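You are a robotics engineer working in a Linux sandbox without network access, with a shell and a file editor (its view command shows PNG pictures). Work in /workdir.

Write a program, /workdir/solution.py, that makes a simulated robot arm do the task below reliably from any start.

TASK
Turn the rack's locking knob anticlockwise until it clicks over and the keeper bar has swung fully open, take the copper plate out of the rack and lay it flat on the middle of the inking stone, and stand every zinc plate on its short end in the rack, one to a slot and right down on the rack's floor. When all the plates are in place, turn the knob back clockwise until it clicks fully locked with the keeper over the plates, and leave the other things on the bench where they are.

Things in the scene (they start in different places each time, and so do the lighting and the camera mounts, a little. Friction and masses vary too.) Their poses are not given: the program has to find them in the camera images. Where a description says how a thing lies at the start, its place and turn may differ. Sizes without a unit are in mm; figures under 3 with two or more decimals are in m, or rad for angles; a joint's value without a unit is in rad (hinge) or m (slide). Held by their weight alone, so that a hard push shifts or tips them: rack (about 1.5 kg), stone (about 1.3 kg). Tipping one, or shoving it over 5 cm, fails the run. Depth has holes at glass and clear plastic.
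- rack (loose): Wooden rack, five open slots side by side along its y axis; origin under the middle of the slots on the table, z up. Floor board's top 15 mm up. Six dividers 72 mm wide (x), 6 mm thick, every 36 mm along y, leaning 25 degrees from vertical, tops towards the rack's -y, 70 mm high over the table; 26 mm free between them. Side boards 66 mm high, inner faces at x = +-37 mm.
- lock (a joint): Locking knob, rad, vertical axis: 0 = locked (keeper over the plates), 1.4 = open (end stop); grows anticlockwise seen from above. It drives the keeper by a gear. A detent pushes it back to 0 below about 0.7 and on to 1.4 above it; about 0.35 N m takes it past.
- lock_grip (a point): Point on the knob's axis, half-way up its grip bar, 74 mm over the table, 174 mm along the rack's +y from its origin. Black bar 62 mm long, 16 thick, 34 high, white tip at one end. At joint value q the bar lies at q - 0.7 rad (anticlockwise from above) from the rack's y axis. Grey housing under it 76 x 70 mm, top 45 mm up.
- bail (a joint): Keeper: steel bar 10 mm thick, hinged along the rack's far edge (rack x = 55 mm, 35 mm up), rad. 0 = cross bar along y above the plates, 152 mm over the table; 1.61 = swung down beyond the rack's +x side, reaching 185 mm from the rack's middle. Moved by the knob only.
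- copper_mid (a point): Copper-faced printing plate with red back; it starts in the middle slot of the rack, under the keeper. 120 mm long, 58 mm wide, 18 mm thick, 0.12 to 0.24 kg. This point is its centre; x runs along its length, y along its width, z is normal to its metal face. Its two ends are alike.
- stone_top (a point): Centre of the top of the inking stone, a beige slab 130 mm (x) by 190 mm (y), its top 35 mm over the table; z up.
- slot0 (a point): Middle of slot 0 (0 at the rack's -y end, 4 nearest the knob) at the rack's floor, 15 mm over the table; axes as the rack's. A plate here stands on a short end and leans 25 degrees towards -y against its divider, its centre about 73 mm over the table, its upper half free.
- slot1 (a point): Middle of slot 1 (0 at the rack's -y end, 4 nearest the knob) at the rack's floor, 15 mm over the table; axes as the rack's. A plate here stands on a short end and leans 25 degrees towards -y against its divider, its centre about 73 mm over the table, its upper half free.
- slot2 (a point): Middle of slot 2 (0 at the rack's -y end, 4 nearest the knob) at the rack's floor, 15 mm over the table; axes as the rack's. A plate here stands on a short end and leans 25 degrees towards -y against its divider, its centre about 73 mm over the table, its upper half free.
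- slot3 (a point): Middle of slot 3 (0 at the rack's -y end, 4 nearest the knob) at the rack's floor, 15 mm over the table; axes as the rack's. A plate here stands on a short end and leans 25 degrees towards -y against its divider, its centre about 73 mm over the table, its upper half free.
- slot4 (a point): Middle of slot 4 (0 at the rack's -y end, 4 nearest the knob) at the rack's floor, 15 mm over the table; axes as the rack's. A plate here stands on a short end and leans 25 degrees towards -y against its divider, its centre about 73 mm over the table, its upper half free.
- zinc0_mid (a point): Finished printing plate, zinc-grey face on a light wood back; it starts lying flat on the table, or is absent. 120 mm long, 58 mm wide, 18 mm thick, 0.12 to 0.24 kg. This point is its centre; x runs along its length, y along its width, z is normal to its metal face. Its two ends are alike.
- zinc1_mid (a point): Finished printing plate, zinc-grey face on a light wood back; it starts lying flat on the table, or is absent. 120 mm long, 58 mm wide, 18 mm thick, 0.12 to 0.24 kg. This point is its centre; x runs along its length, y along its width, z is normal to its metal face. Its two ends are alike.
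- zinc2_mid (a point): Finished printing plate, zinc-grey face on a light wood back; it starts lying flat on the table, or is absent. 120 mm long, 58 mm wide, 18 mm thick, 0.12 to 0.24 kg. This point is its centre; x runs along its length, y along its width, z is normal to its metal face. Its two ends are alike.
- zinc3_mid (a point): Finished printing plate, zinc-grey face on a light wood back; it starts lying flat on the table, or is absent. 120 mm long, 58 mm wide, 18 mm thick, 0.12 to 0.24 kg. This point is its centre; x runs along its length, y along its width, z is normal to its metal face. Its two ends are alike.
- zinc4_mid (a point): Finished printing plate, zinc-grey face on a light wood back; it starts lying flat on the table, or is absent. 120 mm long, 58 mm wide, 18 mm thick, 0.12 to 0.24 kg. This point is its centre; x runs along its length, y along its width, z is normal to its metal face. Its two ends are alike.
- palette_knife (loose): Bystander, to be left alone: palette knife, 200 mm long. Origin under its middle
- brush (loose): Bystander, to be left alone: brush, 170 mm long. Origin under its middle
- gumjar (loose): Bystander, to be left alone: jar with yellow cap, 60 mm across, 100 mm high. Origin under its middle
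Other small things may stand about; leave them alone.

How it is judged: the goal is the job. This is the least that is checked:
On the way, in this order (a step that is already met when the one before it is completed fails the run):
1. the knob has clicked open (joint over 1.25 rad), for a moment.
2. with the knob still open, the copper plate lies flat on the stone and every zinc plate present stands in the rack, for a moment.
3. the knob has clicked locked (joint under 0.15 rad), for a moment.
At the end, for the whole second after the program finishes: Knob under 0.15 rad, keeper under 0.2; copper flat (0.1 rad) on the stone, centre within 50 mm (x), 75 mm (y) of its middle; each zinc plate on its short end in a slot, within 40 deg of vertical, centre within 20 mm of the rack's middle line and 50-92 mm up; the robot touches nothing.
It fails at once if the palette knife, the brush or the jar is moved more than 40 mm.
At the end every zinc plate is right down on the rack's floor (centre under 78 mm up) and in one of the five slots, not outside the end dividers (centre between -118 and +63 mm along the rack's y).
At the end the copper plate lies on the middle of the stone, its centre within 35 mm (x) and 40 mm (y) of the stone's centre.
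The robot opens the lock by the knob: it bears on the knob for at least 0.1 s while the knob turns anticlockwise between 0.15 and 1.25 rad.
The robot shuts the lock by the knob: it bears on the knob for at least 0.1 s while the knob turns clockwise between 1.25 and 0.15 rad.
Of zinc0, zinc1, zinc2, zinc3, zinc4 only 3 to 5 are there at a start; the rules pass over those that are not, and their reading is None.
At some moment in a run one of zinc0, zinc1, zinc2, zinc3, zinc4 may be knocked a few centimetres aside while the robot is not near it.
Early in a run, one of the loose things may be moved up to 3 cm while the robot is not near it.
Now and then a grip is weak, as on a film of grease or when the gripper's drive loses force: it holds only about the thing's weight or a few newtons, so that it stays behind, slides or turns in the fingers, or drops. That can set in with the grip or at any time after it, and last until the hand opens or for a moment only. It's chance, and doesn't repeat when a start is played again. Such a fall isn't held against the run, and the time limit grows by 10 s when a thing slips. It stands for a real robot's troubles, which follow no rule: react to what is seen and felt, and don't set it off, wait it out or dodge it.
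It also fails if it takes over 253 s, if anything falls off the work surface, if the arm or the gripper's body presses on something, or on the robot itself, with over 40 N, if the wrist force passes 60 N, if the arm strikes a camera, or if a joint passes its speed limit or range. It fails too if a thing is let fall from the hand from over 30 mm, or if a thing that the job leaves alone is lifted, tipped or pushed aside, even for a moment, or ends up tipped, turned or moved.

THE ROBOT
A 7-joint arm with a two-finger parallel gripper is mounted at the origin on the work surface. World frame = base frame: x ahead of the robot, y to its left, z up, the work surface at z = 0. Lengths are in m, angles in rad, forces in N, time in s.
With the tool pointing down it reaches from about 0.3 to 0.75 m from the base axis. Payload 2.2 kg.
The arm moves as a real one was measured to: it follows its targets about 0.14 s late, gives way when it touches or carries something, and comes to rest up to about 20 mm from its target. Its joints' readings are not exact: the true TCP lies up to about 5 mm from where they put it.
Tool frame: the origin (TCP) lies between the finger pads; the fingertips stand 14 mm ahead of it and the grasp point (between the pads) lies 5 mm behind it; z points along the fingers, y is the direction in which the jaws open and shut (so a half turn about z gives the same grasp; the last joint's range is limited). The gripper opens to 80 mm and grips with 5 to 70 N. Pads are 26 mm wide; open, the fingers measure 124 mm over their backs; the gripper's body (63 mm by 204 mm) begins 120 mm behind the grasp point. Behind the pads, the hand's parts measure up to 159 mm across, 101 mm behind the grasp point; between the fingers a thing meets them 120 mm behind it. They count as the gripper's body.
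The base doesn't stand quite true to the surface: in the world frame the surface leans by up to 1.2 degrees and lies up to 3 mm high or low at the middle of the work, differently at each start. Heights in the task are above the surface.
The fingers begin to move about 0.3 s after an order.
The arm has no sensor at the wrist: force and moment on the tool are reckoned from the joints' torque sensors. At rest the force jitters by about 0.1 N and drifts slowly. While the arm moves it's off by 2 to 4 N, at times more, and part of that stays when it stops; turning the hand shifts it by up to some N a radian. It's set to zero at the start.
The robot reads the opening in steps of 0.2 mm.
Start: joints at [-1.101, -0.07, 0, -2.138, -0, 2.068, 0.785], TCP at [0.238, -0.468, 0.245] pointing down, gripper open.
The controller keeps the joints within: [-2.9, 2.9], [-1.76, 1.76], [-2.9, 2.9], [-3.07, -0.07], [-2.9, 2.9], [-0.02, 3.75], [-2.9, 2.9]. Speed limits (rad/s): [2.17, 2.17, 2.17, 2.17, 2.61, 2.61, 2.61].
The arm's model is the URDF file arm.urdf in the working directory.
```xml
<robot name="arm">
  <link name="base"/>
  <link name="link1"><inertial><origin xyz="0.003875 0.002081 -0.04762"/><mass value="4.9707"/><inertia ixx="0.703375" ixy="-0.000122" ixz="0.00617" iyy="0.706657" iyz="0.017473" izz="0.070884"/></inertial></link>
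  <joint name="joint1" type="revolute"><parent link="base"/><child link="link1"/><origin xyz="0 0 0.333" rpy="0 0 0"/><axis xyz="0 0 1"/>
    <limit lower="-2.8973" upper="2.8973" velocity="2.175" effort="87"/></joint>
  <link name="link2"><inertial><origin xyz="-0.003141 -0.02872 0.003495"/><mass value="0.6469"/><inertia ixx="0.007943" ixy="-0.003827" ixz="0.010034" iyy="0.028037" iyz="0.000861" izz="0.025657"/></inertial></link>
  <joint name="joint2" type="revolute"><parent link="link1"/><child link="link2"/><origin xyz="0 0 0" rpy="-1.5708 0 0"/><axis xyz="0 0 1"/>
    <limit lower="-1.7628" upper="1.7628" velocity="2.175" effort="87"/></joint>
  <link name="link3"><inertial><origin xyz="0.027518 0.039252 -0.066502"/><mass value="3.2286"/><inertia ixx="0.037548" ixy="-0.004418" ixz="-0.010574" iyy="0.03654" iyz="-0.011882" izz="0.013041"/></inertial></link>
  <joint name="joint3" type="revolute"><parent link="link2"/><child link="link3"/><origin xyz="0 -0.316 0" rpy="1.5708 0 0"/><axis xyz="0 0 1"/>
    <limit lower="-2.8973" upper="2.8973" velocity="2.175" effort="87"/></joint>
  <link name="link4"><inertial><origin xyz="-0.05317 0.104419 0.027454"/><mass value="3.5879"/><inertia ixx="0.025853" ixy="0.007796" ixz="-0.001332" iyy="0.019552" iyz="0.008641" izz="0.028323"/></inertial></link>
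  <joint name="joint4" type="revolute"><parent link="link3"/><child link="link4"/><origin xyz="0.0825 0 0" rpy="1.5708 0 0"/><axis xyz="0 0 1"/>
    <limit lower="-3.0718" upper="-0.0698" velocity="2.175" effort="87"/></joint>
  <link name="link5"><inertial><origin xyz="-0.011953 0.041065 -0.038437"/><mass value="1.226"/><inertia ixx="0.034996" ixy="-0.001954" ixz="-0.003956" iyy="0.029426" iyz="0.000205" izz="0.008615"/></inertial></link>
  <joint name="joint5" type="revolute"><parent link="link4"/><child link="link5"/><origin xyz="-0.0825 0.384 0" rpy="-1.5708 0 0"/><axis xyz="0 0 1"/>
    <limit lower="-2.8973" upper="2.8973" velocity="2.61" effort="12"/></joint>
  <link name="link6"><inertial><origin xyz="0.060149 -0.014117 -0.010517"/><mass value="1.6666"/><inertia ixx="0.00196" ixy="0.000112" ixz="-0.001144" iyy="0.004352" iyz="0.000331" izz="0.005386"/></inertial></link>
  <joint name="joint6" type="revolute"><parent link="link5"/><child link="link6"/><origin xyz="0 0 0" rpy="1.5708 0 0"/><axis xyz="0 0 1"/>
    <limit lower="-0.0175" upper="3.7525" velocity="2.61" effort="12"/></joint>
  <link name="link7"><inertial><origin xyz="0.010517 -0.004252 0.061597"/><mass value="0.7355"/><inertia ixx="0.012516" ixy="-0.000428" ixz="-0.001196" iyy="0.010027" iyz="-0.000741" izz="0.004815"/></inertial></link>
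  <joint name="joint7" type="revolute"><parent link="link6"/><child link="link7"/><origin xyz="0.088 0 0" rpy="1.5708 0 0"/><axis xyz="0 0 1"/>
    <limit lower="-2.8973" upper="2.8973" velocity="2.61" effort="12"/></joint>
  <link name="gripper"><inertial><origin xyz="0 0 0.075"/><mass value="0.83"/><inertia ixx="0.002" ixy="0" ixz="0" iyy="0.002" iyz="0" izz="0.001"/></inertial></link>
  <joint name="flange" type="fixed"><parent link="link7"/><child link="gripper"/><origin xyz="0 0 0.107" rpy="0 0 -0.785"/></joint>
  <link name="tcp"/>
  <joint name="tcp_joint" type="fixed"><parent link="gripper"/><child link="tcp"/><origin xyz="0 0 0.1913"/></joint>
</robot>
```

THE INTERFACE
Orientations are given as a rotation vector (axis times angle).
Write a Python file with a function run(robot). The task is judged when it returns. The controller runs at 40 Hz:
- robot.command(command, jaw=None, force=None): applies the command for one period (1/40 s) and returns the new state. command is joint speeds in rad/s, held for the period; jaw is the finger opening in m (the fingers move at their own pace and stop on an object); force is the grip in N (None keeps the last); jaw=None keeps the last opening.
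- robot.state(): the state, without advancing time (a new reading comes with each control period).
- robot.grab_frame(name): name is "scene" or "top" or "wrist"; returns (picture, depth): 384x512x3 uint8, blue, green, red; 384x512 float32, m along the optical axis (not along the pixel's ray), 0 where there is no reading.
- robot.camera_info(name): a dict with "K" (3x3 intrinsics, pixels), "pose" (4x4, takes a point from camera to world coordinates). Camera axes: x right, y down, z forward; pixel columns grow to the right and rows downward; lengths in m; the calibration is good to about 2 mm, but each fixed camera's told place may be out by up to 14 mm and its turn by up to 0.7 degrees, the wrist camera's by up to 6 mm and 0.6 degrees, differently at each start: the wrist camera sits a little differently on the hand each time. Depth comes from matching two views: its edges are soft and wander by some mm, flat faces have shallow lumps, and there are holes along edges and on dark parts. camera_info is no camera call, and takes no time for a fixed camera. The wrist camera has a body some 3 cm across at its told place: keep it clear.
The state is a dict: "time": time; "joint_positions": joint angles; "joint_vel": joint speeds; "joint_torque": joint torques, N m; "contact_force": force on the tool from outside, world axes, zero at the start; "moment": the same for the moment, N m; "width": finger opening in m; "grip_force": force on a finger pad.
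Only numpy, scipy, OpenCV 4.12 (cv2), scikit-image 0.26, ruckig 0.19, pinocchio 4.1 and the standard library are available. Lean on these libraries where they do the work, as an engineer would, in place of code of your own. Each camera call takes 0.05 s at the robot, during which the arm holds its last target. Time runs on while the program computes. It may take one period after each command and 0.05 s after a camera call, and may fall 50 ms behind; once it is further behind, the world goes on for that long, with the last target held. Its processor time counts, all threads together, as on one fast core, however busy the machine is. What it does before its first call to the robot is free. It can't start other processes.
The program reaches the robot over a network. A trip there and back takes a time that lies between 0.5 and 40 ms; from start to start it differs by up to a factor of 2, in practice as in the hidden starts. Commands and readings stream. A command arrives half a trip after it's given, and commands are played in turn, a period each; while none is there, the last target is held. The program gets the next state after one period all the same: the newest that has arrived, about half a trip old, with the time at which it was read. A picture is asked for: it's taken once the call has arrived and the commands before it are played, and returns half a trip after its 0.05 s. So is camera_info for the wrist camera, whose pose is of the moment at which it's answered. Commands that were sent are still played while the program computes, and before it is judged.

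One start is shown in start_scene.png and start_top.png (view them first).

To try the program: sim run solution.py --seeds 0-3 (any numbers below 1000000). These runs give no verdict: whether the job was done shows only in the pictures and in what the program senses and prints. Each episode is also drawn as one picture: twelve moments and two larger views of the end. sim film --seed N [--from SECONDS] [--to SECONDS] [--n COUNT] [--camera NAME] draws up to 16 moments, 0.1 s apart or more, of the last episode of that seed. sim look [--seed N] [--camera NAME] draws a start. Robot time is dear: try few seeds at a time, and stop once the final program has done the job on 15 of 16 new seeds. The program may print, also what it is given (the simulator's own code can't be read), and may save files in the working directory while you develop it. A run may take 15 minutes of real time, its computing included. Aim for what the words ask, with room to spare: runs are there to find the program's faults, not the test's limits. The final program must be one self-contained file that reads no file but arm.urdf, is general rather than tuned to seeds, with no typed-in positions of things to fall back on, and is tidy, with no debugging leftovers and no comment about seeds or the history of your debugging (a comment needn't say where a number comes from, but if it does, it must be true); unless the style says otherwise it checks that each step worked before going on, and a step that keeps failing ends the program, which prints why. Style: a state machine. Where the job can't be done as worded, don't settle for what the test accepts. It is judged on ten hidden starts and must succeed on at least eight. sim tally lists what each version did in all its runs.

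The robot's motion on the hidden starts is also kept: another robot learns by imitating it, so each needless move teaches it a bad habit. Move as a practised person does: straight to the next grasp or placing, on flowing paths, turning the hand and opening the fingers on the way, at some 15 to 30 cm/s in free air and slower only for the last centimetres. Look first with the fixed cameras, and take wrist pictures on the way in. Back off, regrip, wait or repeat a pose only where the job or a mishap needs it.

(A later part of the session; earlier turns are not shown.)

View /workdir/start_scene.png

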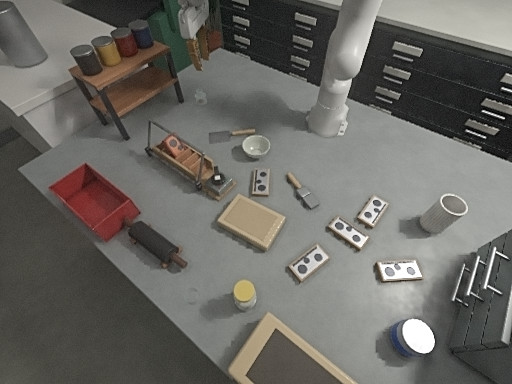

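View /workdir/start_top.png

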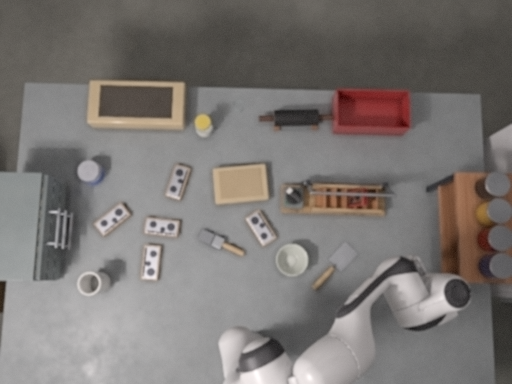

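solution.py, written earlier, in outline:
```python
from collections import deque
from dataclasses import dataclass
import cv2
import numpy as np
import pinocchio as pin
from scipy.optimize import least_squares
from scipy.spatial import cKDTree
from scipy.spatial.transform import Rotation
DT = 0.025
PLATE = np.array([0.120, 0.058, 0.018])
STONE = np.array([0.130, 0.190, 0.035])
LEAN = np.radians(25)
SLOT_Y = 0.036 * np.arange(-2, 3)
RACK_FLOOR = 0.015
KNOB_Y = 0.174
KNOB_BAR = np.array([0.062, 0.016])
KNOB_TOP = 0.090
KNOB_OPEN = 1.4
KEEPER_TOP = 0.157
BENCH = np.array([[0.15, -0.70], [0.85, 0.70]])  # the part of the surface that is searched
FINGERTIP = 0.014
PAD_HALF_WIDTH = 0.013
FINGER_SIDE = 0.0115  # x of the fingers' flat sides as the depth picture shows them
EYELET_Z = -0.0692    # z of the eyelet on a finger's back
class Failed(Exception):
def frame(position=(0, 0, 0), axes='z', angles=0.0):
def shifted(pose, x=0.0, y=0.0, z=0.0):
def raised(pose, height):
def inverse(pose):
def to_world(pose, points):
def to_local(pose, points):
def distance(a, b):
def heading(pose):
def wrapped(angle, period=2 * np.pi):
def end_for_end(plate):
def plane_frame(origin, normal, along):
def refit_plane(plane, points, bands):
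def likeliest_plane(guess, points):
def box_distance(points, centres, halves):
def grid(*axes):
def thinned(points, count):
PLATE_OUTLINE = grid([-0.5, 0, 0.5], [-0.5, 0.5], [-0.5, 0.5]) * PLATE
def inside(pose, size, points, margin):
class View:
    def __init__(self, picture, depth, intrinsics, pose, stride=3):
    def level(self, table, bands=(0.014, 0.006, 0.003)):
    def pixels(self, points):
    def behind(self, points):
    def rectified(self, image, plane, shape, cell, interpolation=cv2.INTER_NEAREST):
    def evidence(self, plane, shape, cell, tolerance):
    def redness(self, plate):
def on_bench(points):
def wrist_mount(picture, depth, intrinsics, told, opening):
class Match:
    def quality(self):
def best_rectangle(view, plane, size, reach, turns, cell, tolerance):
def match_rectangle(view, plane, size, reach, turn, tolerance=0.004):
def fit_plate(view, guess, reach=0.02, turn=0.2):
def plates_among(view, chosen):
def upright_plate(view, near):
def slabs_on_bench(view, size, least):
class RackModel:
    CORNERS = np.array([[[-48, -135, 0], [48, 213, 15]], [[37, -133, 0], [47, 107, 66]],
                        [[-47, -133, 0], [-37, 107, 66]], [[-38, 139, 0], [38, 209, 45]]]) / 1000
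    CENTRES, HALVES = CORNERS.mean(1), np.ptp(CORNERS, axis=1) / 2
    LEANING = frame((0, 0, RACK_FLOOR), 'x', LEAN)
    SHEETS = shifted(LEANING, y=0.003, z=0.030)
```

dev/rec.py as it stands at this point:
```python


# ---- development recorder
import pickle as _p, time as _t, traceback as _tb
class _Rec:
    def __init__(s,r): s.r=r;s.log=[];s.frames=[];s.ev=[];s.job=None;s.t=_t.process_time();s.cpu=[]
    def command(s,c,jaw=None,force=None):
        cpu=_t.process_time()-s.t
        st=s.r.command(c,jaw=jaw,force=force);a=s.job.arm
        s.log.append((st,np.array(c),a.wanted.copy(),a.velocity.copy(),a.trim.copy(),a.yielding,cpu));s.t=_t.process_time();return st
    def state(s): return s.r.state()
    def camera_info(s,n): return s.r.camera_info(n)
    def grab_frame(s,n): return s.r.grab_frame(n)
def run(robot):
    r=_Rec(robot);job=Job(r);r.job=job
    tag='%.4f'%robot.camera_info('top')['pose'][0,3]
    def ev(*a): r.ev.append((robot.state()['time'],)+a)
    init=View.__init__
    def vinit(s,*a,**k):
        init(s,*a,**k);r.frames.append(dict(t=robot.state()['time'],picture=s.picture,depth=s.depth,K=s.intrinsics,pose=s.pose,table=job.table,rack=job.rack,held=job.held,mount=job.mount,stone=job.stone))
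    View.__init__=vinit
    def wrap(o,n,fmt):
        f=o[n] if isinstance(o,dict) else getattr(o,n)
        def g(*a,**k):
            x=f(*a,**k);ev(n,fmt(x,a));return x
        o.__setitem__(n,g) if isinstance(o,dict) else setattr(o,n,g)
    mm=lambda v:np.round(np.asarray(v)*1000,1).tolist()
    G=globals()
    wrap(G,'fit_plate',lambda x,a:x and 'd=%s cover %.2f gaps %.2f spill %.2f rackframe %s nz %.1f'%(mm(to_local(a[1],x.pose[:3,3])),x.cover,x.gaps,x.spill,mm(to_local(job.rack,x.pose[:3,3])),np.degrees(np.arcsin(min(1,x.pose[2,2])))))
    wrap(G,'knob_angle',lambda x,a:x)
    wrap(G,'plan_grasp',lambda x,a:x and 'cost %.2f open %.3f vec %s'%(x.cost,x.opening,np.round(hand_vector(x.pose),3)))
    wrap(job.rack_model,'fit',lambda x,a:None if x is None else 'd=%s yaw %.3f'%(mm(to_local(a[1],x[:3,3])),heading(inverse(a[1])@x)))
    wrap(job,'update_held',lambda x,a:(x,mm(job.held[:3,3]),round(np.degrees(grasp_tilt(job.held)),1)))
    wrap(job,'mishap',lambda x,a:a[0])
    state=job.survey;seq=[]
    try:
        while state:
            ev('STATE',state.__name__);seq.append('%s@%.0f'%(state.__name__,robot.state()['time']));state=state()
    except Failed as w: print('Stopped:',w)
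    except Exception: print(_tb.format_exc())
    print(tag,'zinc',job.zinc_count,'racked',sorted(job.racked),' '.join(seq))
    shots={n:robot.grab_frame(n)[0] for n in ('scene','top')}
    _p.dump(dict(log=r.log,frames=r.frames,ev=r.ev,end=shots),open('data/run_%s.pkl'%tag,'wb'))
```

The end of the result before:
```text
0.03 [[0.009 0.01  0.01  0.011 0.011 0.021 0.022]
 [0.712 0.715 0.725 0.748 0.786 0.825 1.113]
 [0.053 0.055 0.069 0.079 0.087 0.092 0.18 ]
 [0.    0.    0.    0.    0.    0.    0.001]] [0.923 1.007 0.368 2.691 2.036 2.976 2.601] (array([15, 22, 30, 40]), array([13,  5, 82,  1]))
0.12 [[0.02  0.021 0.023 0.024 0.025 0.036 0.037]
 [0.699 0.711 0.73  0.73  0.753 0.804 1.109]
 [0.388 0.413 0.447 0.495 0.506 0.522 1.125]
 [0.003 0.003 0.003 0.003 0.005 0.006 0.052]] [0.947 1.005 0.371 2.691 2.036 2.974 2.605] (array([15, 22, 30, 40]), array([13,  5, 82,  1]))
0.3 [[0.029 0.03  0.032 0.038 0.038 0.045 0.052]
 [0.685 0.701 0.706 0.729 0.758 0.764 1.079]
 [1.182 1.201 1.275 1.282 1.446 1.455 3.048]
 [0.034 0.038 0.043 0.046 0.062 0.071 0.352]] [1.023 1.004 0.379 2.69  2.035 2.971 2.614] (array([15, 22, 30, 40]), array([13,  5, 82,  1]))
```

```bash
cd /workdir; python - <<'E'
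s=open('dev/rec.py').read()
s=s.replace('''        st=s.r.command(c,jaw=jaw,force=force);a=s.job.arm
''','''        a=s.job.arm;t=a.state['time'];hide=False
        if FAULTS:
            if s.job.held is not None and jaw==0 and s.fault is None:
                s.fault=(s.rng.choice(['drop','weak','grease','blip']) if s.rng.random()<FAULTS and s.job.mishaps<2 else 'none',t+s.rng.uniform(0,4.2 if s.job.copper_laid else 2.6));s.said=False
            if jaw: s.fault=None
            if s.fault and s.fault[0]!='none' and t>s.fault[1]:
                k,t0=s.fault
                if not s.said: print('   INJECT %s at %.1f'%(k,t));s.said=True
                if k=='drop' and t<t0+.25: jaw=.066
                if k=='blip' and t<t0+.05: jaw=.059
                if k in('weak','grease'): force=5
                hide=k=='grease'
        st=s.r.command(c,jaw=jaw,force=force)
        if hide and st['grip_force']>1: st=dict(st,grip_force=60.)
''').replace("s.job=None;","s.job=None;s.fault=None;s.rng=np.random.default_rng();")
open('dev/rec.py','w').write(s)
E
cat > dev/build.sh <<'E'
cd /workdir; cat dev/a_head.py dev/b_motion.py dev/c_job.py > solution.py; (cat solution.py dev/rec.py; echo FAULTS=0) > dev/run.py;  (cat solution.py dev/rec.py; echo FAULTS=0.75) > dev/fault.py
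E
sh dev/build.sh; rm data/run_*; time sim run dev/fault.py --seeds 5-8
```

```text
seed 5: stopped at 101.50 s: the program stopped with an error, or used up its computing time (101.5 s, 0.81 s of it while the program computed)
  peaks (forces smoothed over 0.04 s; joint_speed as a share of its limit): {'wrist_N': 6.96, 'joint_speed': 0.6}
  printed:
    Traceback (most recent call last):
      File "/workdir/dev/fault.py", line 1444, in run
        _p.dump(dict(log=r.log,frames=r.frames,ev=r.ev,end=shots),open('data/run_%s.pkl'%tag,'wb'))
        ~~~~~~~^^^^^^^^^^^^^^^^^^^^^^^^^^^^^^^^^^^^^^^^^^^^^^^^^^^^^^^^^^^^^^^^^^^^^^^^^^^^^^^^^^^^
    OSError: [Errno 27] File too large
    16.6 s: the plate slips as it is lifted
       INJECT blip at 21.0
       INJECT blip at 35.1
       INJECT drop at 41.3
    41.8 s: the plate slips in the fingers
       INJECT weak at 45.8
    45.8 s: the plate slips in the fingers
       INJECT drop at 65.1
    65.9 s: the plate has dropped
       INJECT drop at 71.1
    72.0 s: the plate has dropped
       INJECT grease at 91.2
    0.2507 zinc 5 racked [0, 1, 2, 3, 4] survey@0 turn_knob@0 choose@7 fetch@7 lift@9 lay@10 choose@14 fetch@14 lift@16 put_back@17 search@18 choose@19 fetch@19 lift@21 stand@21 choose@27 fetch@27 lift@31 stand@32 choose@38 fetch@38 lift@41 stand@42 slipped@42 set_down@42 give_up_grip@42 search@42 choose@43 fetch@43 lift@45 stand@46 slipped@46 set_down@46 search@49 choose@50 fetch@50 lift@52 stand@52 choose@58 fetch@58 lift@62 stand@63 slipped@66 give_up_grip@66 search@66 choose@67 fetch@67 lift@70 stand@70 slipped@72 give_up_grip@72 search@72 choose@73 fetch@73 lift@78 stand@78 choose@85 fetch@85 lift@89 stand@90 choose@95 review@95 turn_knob@95 finish@101
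seed 6: stopped at 73.73 s: the program stopped with an error, or used up its computing time (73.73 s, 0.57 s of it while the program computed)
  peaks (forces smoothed over 0.04 s; joint_speed as a share of its limit): {'wrist_N': 8.43, 'joint_speed': 0.75}
  printed:
    Traceback (most recent call last):
      File "/workdir/dev/fault.py", line 1444, in run
        _p.dump(dict(log=r.log,frames=r.frames,ev=r.ev,end=shots),open('data/run_%s.pkl'%tag,'wb'))
        ~~~~~~~^^^^^^^^^^^^^^^^^^^^^^^^^^^^^^^^^^^^^^^^^^^^^^^^^^^^^^^^^^^^^^^^^^^^^^^^^^^^^^^^^^^^
    OSError: [Errno 27] File too large
       INJECT grease at 36.8
    46.8 s: the fingers did not close on the plate
       INJECT blip at 63.5
    0.2989 zinc 5 racked [0, 1, 2, 3, 4] survey@0 turn_knob@0 choose@7 fetch@7 lift@9 lay@10 choose@14 fetch@14 lift@16 stand@17 choose@22 fetch@22 lift@26 stand@27 choose@33 fetch@33 lift@36 stand@37 choose@42 fetch@42 search@47 choose@49 fetch@49 lift@50 stand@51 choose@57 fetch@57 lift@61 stand@62 choose@67 review@67 turn_knob@67 finish@73
seed 7: stopped at 101.02 s: the program stopped with an error, or used up its computing time (101.02 s, 0.86 s of it while the program computed)
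  peaks (forces smoothed over 0.04 s; joint_speed as a share of its limit): {'wrist_N': 7.55, 'joint_speed': 0.83}
  printed:
    Traceback (most recent call last):
      File "/workdir/dev/fault.py", line 1444, in run
        _p.dump(dict(log=r.log,frames=r.frames,ev=r.ev,end=shots),open('data/run_%s.pkl'%tag,'wb'))
        ~~~~~~~^^^^^^^^^^^^^^^^^^^^^^^^^^^^^^^^^^^^^^^^^^^^^^^^^^^^^^^^^^^^^^^^^^^^^^^^^^^^^^^^^^^^
    OSError: [Errno 27] File too large
       INJECT blip at 19.2
    19.6 s: the plate slips in the fingers
       INJECT blip at 27.1
    27.5 s: the plate slips in the fingers
    43.3 s: the fingers did not close on the plate
       INJECT drop at 59.1
    59.5 s: the plate slips in the fingers
       INJECT drop at 67.3
       INJECT weak at 74.6
    74.6 s: the plate slips in the fingers
       INJECT weak at 82.6
    82.7 s: the plate slips in the fingers
    0.2143 zinc 4 racked [1, 2, 3, 4] survey@0 turn_knob@0 choose@6 fetch@6 lift@9 lay@9 choose@14 fetch@14 lift@17 stand@18 slipped@20 set_down@20 search@23 choose@24 fetch@24 lift@26 stand@26 slipped@28 set_down@28 search@31 choose@32 fetch@32 lift@34 stand@35 choose@39 fetch@39 search@44 choose@45 fetch@45 lift@47 stand@47 choose@53 fetch@53 lift@57 stand@58 slipped@60 set_down@60 give_up_grip@60 search@60 choose@61 fetch@61 lift@63 stand@64 choose@69 fetch@69 lift@74 stand@74 slipped@75 set_down@75 give_up_grip@75 search@75 choose@76 fetch@76 lift@80 stand@81 slipped@83 set_down@83 search@86 choose@87 fetch@87 lift@89 stand@89 choose@95 review@95 turn_knob@95 finish@101
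seed 8: stopped at 83.08 s: the program stopped with an error, or used up its computing time (83.08 s, 1.69 s of it while the program computed)
  peaks (forces smoothed over 0.04 s; joint_speed as a share of its limit): {'wrist_N': 12.11, 'joint_speed': 0.66}
  printed:
    Traceback (most recent call last):
      File "/workdir/dev/fault.py", line 1444, in run
        _p.dump(dict(log=r.log,frames=r.frames,ev=r.ev,end=shots),open('data/run_%s.pkl'%tag,'wb'))
        ~~~~~~~^^^^^^^^^^^^^^^^^^^^^^^^^^^^^^^^^^^^^^^^^^^^^^^^^^^^^^^^^^^^^^^^^^^^^^^^^^^^^^^^^^^^
    OSError: [Errno 27] File too large
       INJECT weak at 10.7
    10.7 s: the plate slips in the fingers
       INJECT drop at 18.1
    18.5 s: the plate slips in the fingers
    33.5 s: the plate slips as it is lifted
       INJECT weak at 51.1
    51.2 s: the plate slips in the fingers
       INJECT weak at 67.7
    67.8 s: the plate slips in the fingers
       INJECT drop at 76.0
    76.3 s: the plate slips in the fingers
    Stopped: the plate that slipped cannot be found
    0.2842 zinc 5 racked [0, 1] survey@0 turn_knob@0 choose@6 fetch@6 lift@9 lay@10 slipped@11 set_down@11 search@14 choose@16 fetch@16 lift@17 lay@18 slipped@19 set_down@19 give_up_grip@19 search@19 choose@20 fetch@20 lift@25 lay@25 choose@30 fetch@30 lift@33 put_back@33 search@34 choose@36 fetch@36 lift@38 stand@38 choose@44 fetch@44 lift@49 stand@49 slipped@51 set_down@51 search@55 choose@56 fetch@56 lift@58 stand@58 choose@63 fetch@63 lift@67 stand@68 slipped@68 set_down@68 search@71 choose@72 fetch@72 lift@74 stand@74 slipped@76 set_down@76 give_up_grip@77 search@77
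seed 5 drawn, picture: /workdir/pics/film_41_5.png
seed 6 drawn, picture: /workdir/pics/film_41_6.png
seed 7 drawn, picture: /workdir/pics/film_41_7.png
seed 8 drawn, picture: /workdir/pics/film_41_8.png
4 run

real	3m22.351s
user	0m0.032s
sys	0m0.005s
```

```bash
cd /workdir; ls -la data/run_*; python - <<'E'
import pickle,glob
for f in glob.glob('data/run_*'):
    u=pickle._Unpickler(open(f,'rb'))
    try:u.load()
    except Exception as e:pass
    m=list(u.memo.values());log=max((x for x in m if isinstance(x,list) and x and isinstance(x[0],tuple)),key=len)
    fr=[x for x in m if isinstance(x,dict) and 'picture' in x]
    pickle.dump(dict(log=log,frames=fr,ev=[]),open(f,'wb'));print(f,len(fr),fr[-1]['t'])
    for tag,a,b in (('0.2989',45.7,47.3),('0.2143',42.3,43.8),('0.2507',15.6,17.4),('0.2842',32.5,34.3)):
        if tag in f:print(' '.join('%.2f:%.1f/%.0f'%(l[0]['time'],l[0]['width']*1000,l[0]['grip_force']) for l in log if a<l[0]['time']<b))
E
sim film --seed 8 --from 75.5 --to 83 --n 12
```

View /workdir/pics/film_41_8.png

```text
-rw-r--r-- 1 agent agent 67108864 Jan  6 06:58 data/run_0.2143.pkl
-rw-r--r-- 1 agent agent 67108864 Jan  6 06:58 data/run_0.2507.pkl
-rw-r--r-- 1 agent agent 67108864 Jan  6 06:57 data/run_0.2842.pkl
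-rw-r--r-- 1 agent agent 67108864 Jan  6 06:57 data/run_0.2989.pkl
data/run_0.2989.pkl 48 66.3167
45.71:73.9/0 45.73:73.9/0 45.76:73.9/0 45.78:73.9/0 45.81:73.9/0 45.83:73.9/0 45.86:73.9/0 45.88:73.9/0 45.91:73.9/0 45.93:73.9/0 45.96:73.9/0 45.98:73.9/0 46.01:73.9/0 46.03:73.9/0 46.06:73.9/0 46.08:73.9/0 46.11:73.9/0 46.13:73.9/0 46.16:73.9/0 46.18:73.9/0 46.21:73.9/0 46.23:73.9/0 46.26:73.9/0 46.28:73.9/0 46.31:73.9/0 46.33:73.9/0 46.36:73.9/0 46.38:73.6/0 46.41:72.4/0 46.43:70.6/0 46.46:68.5/0 46.48:66.4/0 46.51:64.0/0 46.53:61.5/0 46.56:59.1/0 46.58:56.6/6 46.61:54.3/24 46.63:52.1/44 46.66:50.2/60 46.68:49.4/60 46.71:49.1/60 46.73:49.1/60 46.76:48.9/60 46.78:48.9/60 46.81:48.9/60 46.83:48.9/60 46.86:48.9/60 46.88:48.9/60 46.91:48.9/60 46.93:48.9/60 46.96:48.9/60 46.98:48.9/60 47.12:50.6/39 47.15:52.2/28 47.17:54.3/16 47.20:56.3/5 47.23:58.5/0 47.25:60.6/0 47.27:63.2/0
data/run_0.2842.pkl 48 72.075
32.52:73.9/0 32.55:73.9/0 32.58:73.9/0 32.60:73.9/0 32.62:73.9/0 32.65:73.9/0 32.67:73.9/0 32.70:73.9/0 32.73:73.9/0 32.75:73.9/0 32.77:73.9/0 32.80:73.9/0 32.83:73.9/0 32.85:73.9/0 32.88:73.9/0 32.90:73.9/0 32.92:73.9/0 32.95:73.9/0 32.98:73.9/0 33.00:73.6/0 33.02:72.4/0 33.05:70.6/0 33.08:68.5/0 33.10:66.4/0 33.12:64.0/0 33.15:61.5/0 33.17:59.1/0 33.20:56.6/9 33.23:54.4/38 33.25:52.8/60 33.27:52.4/60 33.30:52.2/60 33.33:52.2/60 33.35:52.2/60 33.38:53.6/34 33.40:55.8/14 33.42:56.6/8 33.45:57.0/7 33.48:57.0/6 33.50:57.0/6 33.52:57.0/6 33.55:56.8/6 33.58:56.6/6 33.60:56.3/6 33.62:55.9/6 33.65:55.6/6 33.67:55.4/6 33.70:55.6/6 33.73:55.6/6 33.75:55.8/6 33.77:55.9/6 33.80:56.1/6 33.83:56.1/6 33.85:56.3/6 33.88:56.3/6 33.90:56.4/6 33.92:56.4/6 33.95:56.4/6 33.98:56.4/6 34.00:56.4/6 34.02:56.4/6 34.05:56.4/6 34.08:56.4/6 34.10:56.4/6 34.12:56.4/6 34.26:57.1/3 34.28:58.6/0
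data/run_0.2507.pkl 47 62.8917
15.61:73.9/0 15.63:73.9/0 15.66:73.9/0 15.68:73.9/0 15.71:73.9/0 15.73:73.9/0 15.76:73.9/0 15.78:73.9/0 15.81:73.9/0 15.83:73.9/0 15.86:73.9/0 15.88:73.9/0 15.91:73.9/0 15.93:73.9/0 15.96:73.9/0 15.98:73.9/0 16.01:73.9/0 16.03:73.9/0 16.06:73.9/0 16.08:73.9/0 16.11:73.6/0 16.13:72.4/0 16.16:70.6/0 16.18:68.5/0 16.21:66.4/0 16.23:64.0/0 16.26:61.5/0 16.28:59.1/0 16.31:56.6/9 16.33:55.1/60 16.36:55.1/60 16.38:55.1/60 16.41:55.1/60 16.43:55.1/60 16.46:55.1/60 16.48:53.6/58 16.51:54.4/25 16.53:55.8/14 16.56:55.9/12 16.58:56.1/11 16.61:55.9/11 16.63:55.8/11 16.66:55.3/11 16.68:54.3/11 16.71:52.1/11 16.73:47.9/2 16.76:43.0/0 16.78:38.0/0 16.81:32.9/1 16.83:27.9/2 16.86:23.0/4 16.88:18.0/5 16.91:12.9/4 16.93:8.1/3 17.07:2.0/2 17.10:3.5/2 17.12:5.5/2 17.15:7.7/2 17.18:10.1/2 17.20:12.4/2 17.23:15.0/2 17.25:17.3/2 17.27:19.8/2 17.30:22.3/2 17.32:24.9/2 17.35:27.2/2 17.38:29.7/2
data/run_0.2143.pkl 47 66.275
42.33:73.9/0 42.35:73.9/0 42.38:73.9/0 42.40:73.9/0 42.42:73.9/0 42.45:73.9/0 42.48:73.9/0 42.50:73.9/0 42.52:73.9/0 42.55:73.9/0 42.58:73.9/0 42.60:73.9/0 42.62:73.9/0 42.65:73.9/0 42.67:73.9/0 42.70:73.9/0 42.73:73.9/0 42.75:73.9/0 42.77:73.9/0 42.80:73.9/0 42.83:73.9/0 42.85:73.9/0 42.88:73.9/0 42.90:73.9/0 42.92:73.9/0 42.95:73.6/0 42.98:72.4/0 43.00:70.6/0 43.02:68.5/0 43.05:66.4/0 43.08:64.0/0 43.10:61.5/0 43.12:59.1/1 43.15:56.6/7 43.17:54.4/28 43.20:52.2/53 43.23:50.9/60 43.25:50.6/60 43.27:50.4/60 43.30:50.4/60 43.33:50.4/60 43.35:50.4/60 43.38:50.4/60 43.40:50.4/60 43.42:50.4/60 43.45:50.4/60 43.48:50.4/60 43.50:50.4/60 43.52:50.4/60 43.67:52.6/33 43.70:54.3/20 43.73:56.3/7 43.75:58.3/0 43.77:60.5/0
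picture: /workdir/pics/part_0_8.png
```

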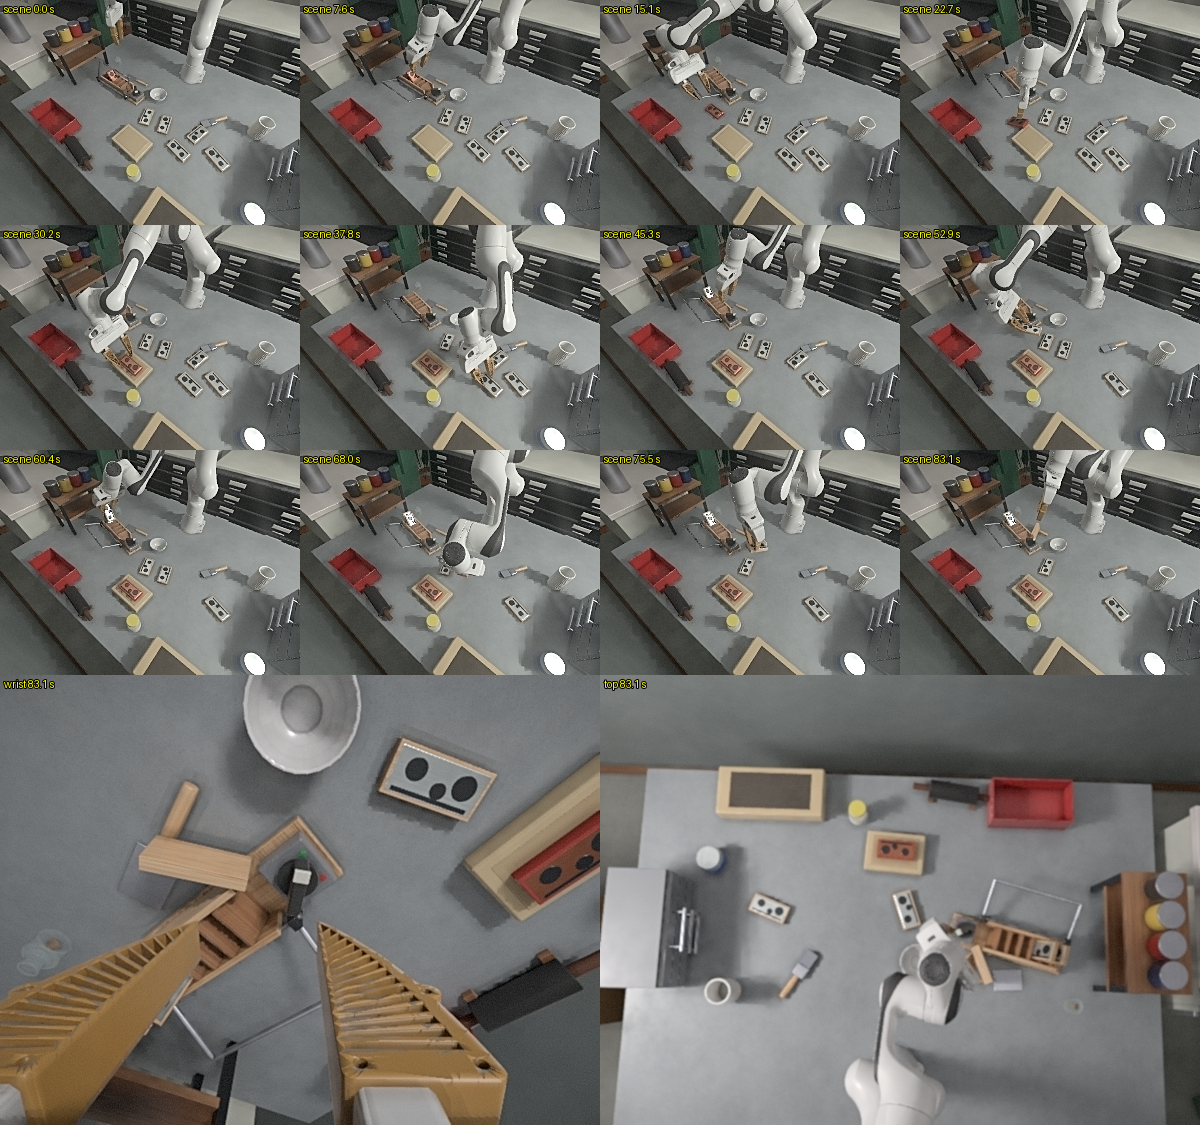

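```bash
cd /workdir; cat > dev/t8.py <<'E'
import sys,glob,pickle;sys.path.insert(0,'.')
from solution import *
np.set_printoptions(precision=1,suppress=True,linewidth=200)
for f in glob.glob('data/run_*'):
    d=pickle.load(open(f,'rb'));T=np.array([l[0]['time'] for l in d['log']]);print(f);last=None;n=0
    for fr in d['frames']:
        if fr.get('held') is None: n=0;continue
        n+=1
        if n==2:
            s=d['log'][np.searchsorted(T,fr['t'])][0];h=fr['held'];c=to_local(h,np.array([[-.013,0,.014],[.013,0,.014]]))*1000
            print('  %.1f w %.1f g %.0f tilt %.0f'%(fr['t'],s['width']*1000,s['grip_force'],np.degrees(grasp_tilt(h))),c[:,[0,2]].ravel())
E
python dev/t8.py
```

View /workdir/pics/film_41_7.png

```text
data/run_0.2989.pkl
  11.8 w 54.9 g 60 tilt 30 [-29.2  -6.3  -6.7   6.7]
  18.6 w 55.1 g 60 tilt 30 [-30.4  -7.3  -7.9   5.8]
  29.3 w 48.7 g 60 tilt 30 [-31.6  -5.6  -9.1   7.5]
  38.6 w 57.1 g 60 tilt 17 [-30.1  -6.3  -5.2   1.1]
  53.4 w 50.9 g 60 tilt 23 [-31.   -6.4  -7.1   3.8]
  63.9 w 54.6 g 32 tilt 16 [-29.1  -6.6  -4.1   0.5]
data/run_0.2842.pkl
  13.9 w 53.8 g 19 tilt 30 [-29.2  -6.   -6.7   7.1]
  28.5 w 51.6 g 60 tilt 31 [-29.   -5.6  -6.7   7.8]
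  40.7 w 52.2 g 60 tilt 31 [-30.2  -6.7  -7.9   6.6]
  54.3 w 55.3 g 20 tilt 31 [-30.8  -6.1  -8.5   7.2]
  59.2 w 51.7 g 60 tilt 31 [-30.2  -6.   -7.9   7.4]
  70.5 w 55.1 g 20 tilt 31 [-30.2  -5.   -7.9   8.4]
data/run_0.2507.pkl
  11.9 w 55.3 g 60 tilt 30 [-29.3  -7.   -6.7   6. ]
  23.6 w 52.2 g 60 tilt 31 [-29.1  -6.8  -6.7   6.5]
  34.1 w 51.7 g 60 tilt 31 [-32.1  -6.   -9.7   7.2]
  48.7 w 55.4 g 20 tilt 31 [-30.9  -7.4  -8.5   5.9]
  54.5 w 52.1 g 60 tilt 31 [-30.9  -6.4  -8.5   6.9]
data/run_0.2143.pkl
  12.2 w 54.9 g 60 tilt 30 [-29.2  -5.7  -6.7   7.5]
  22.6 w 57.1 g 5 tilt 30 [-30.4  -8.   -7.9   5.1]
  30.9 w 56.4 g 8 tilt 30 [-30.4  -6.7  -7.9   6.4]
  35.7 w 52.2 g 60 tilt 31 [-30.2  -7.6  -7.9   5.8]
  49.3 w 52.2 g 60 tilt 31 [-30.2  -7.6  -7.9   5.8]
  65.5 w 51.4 g 60 tilt 31 [-30.2  -5.7  -7.9   7.7]
```

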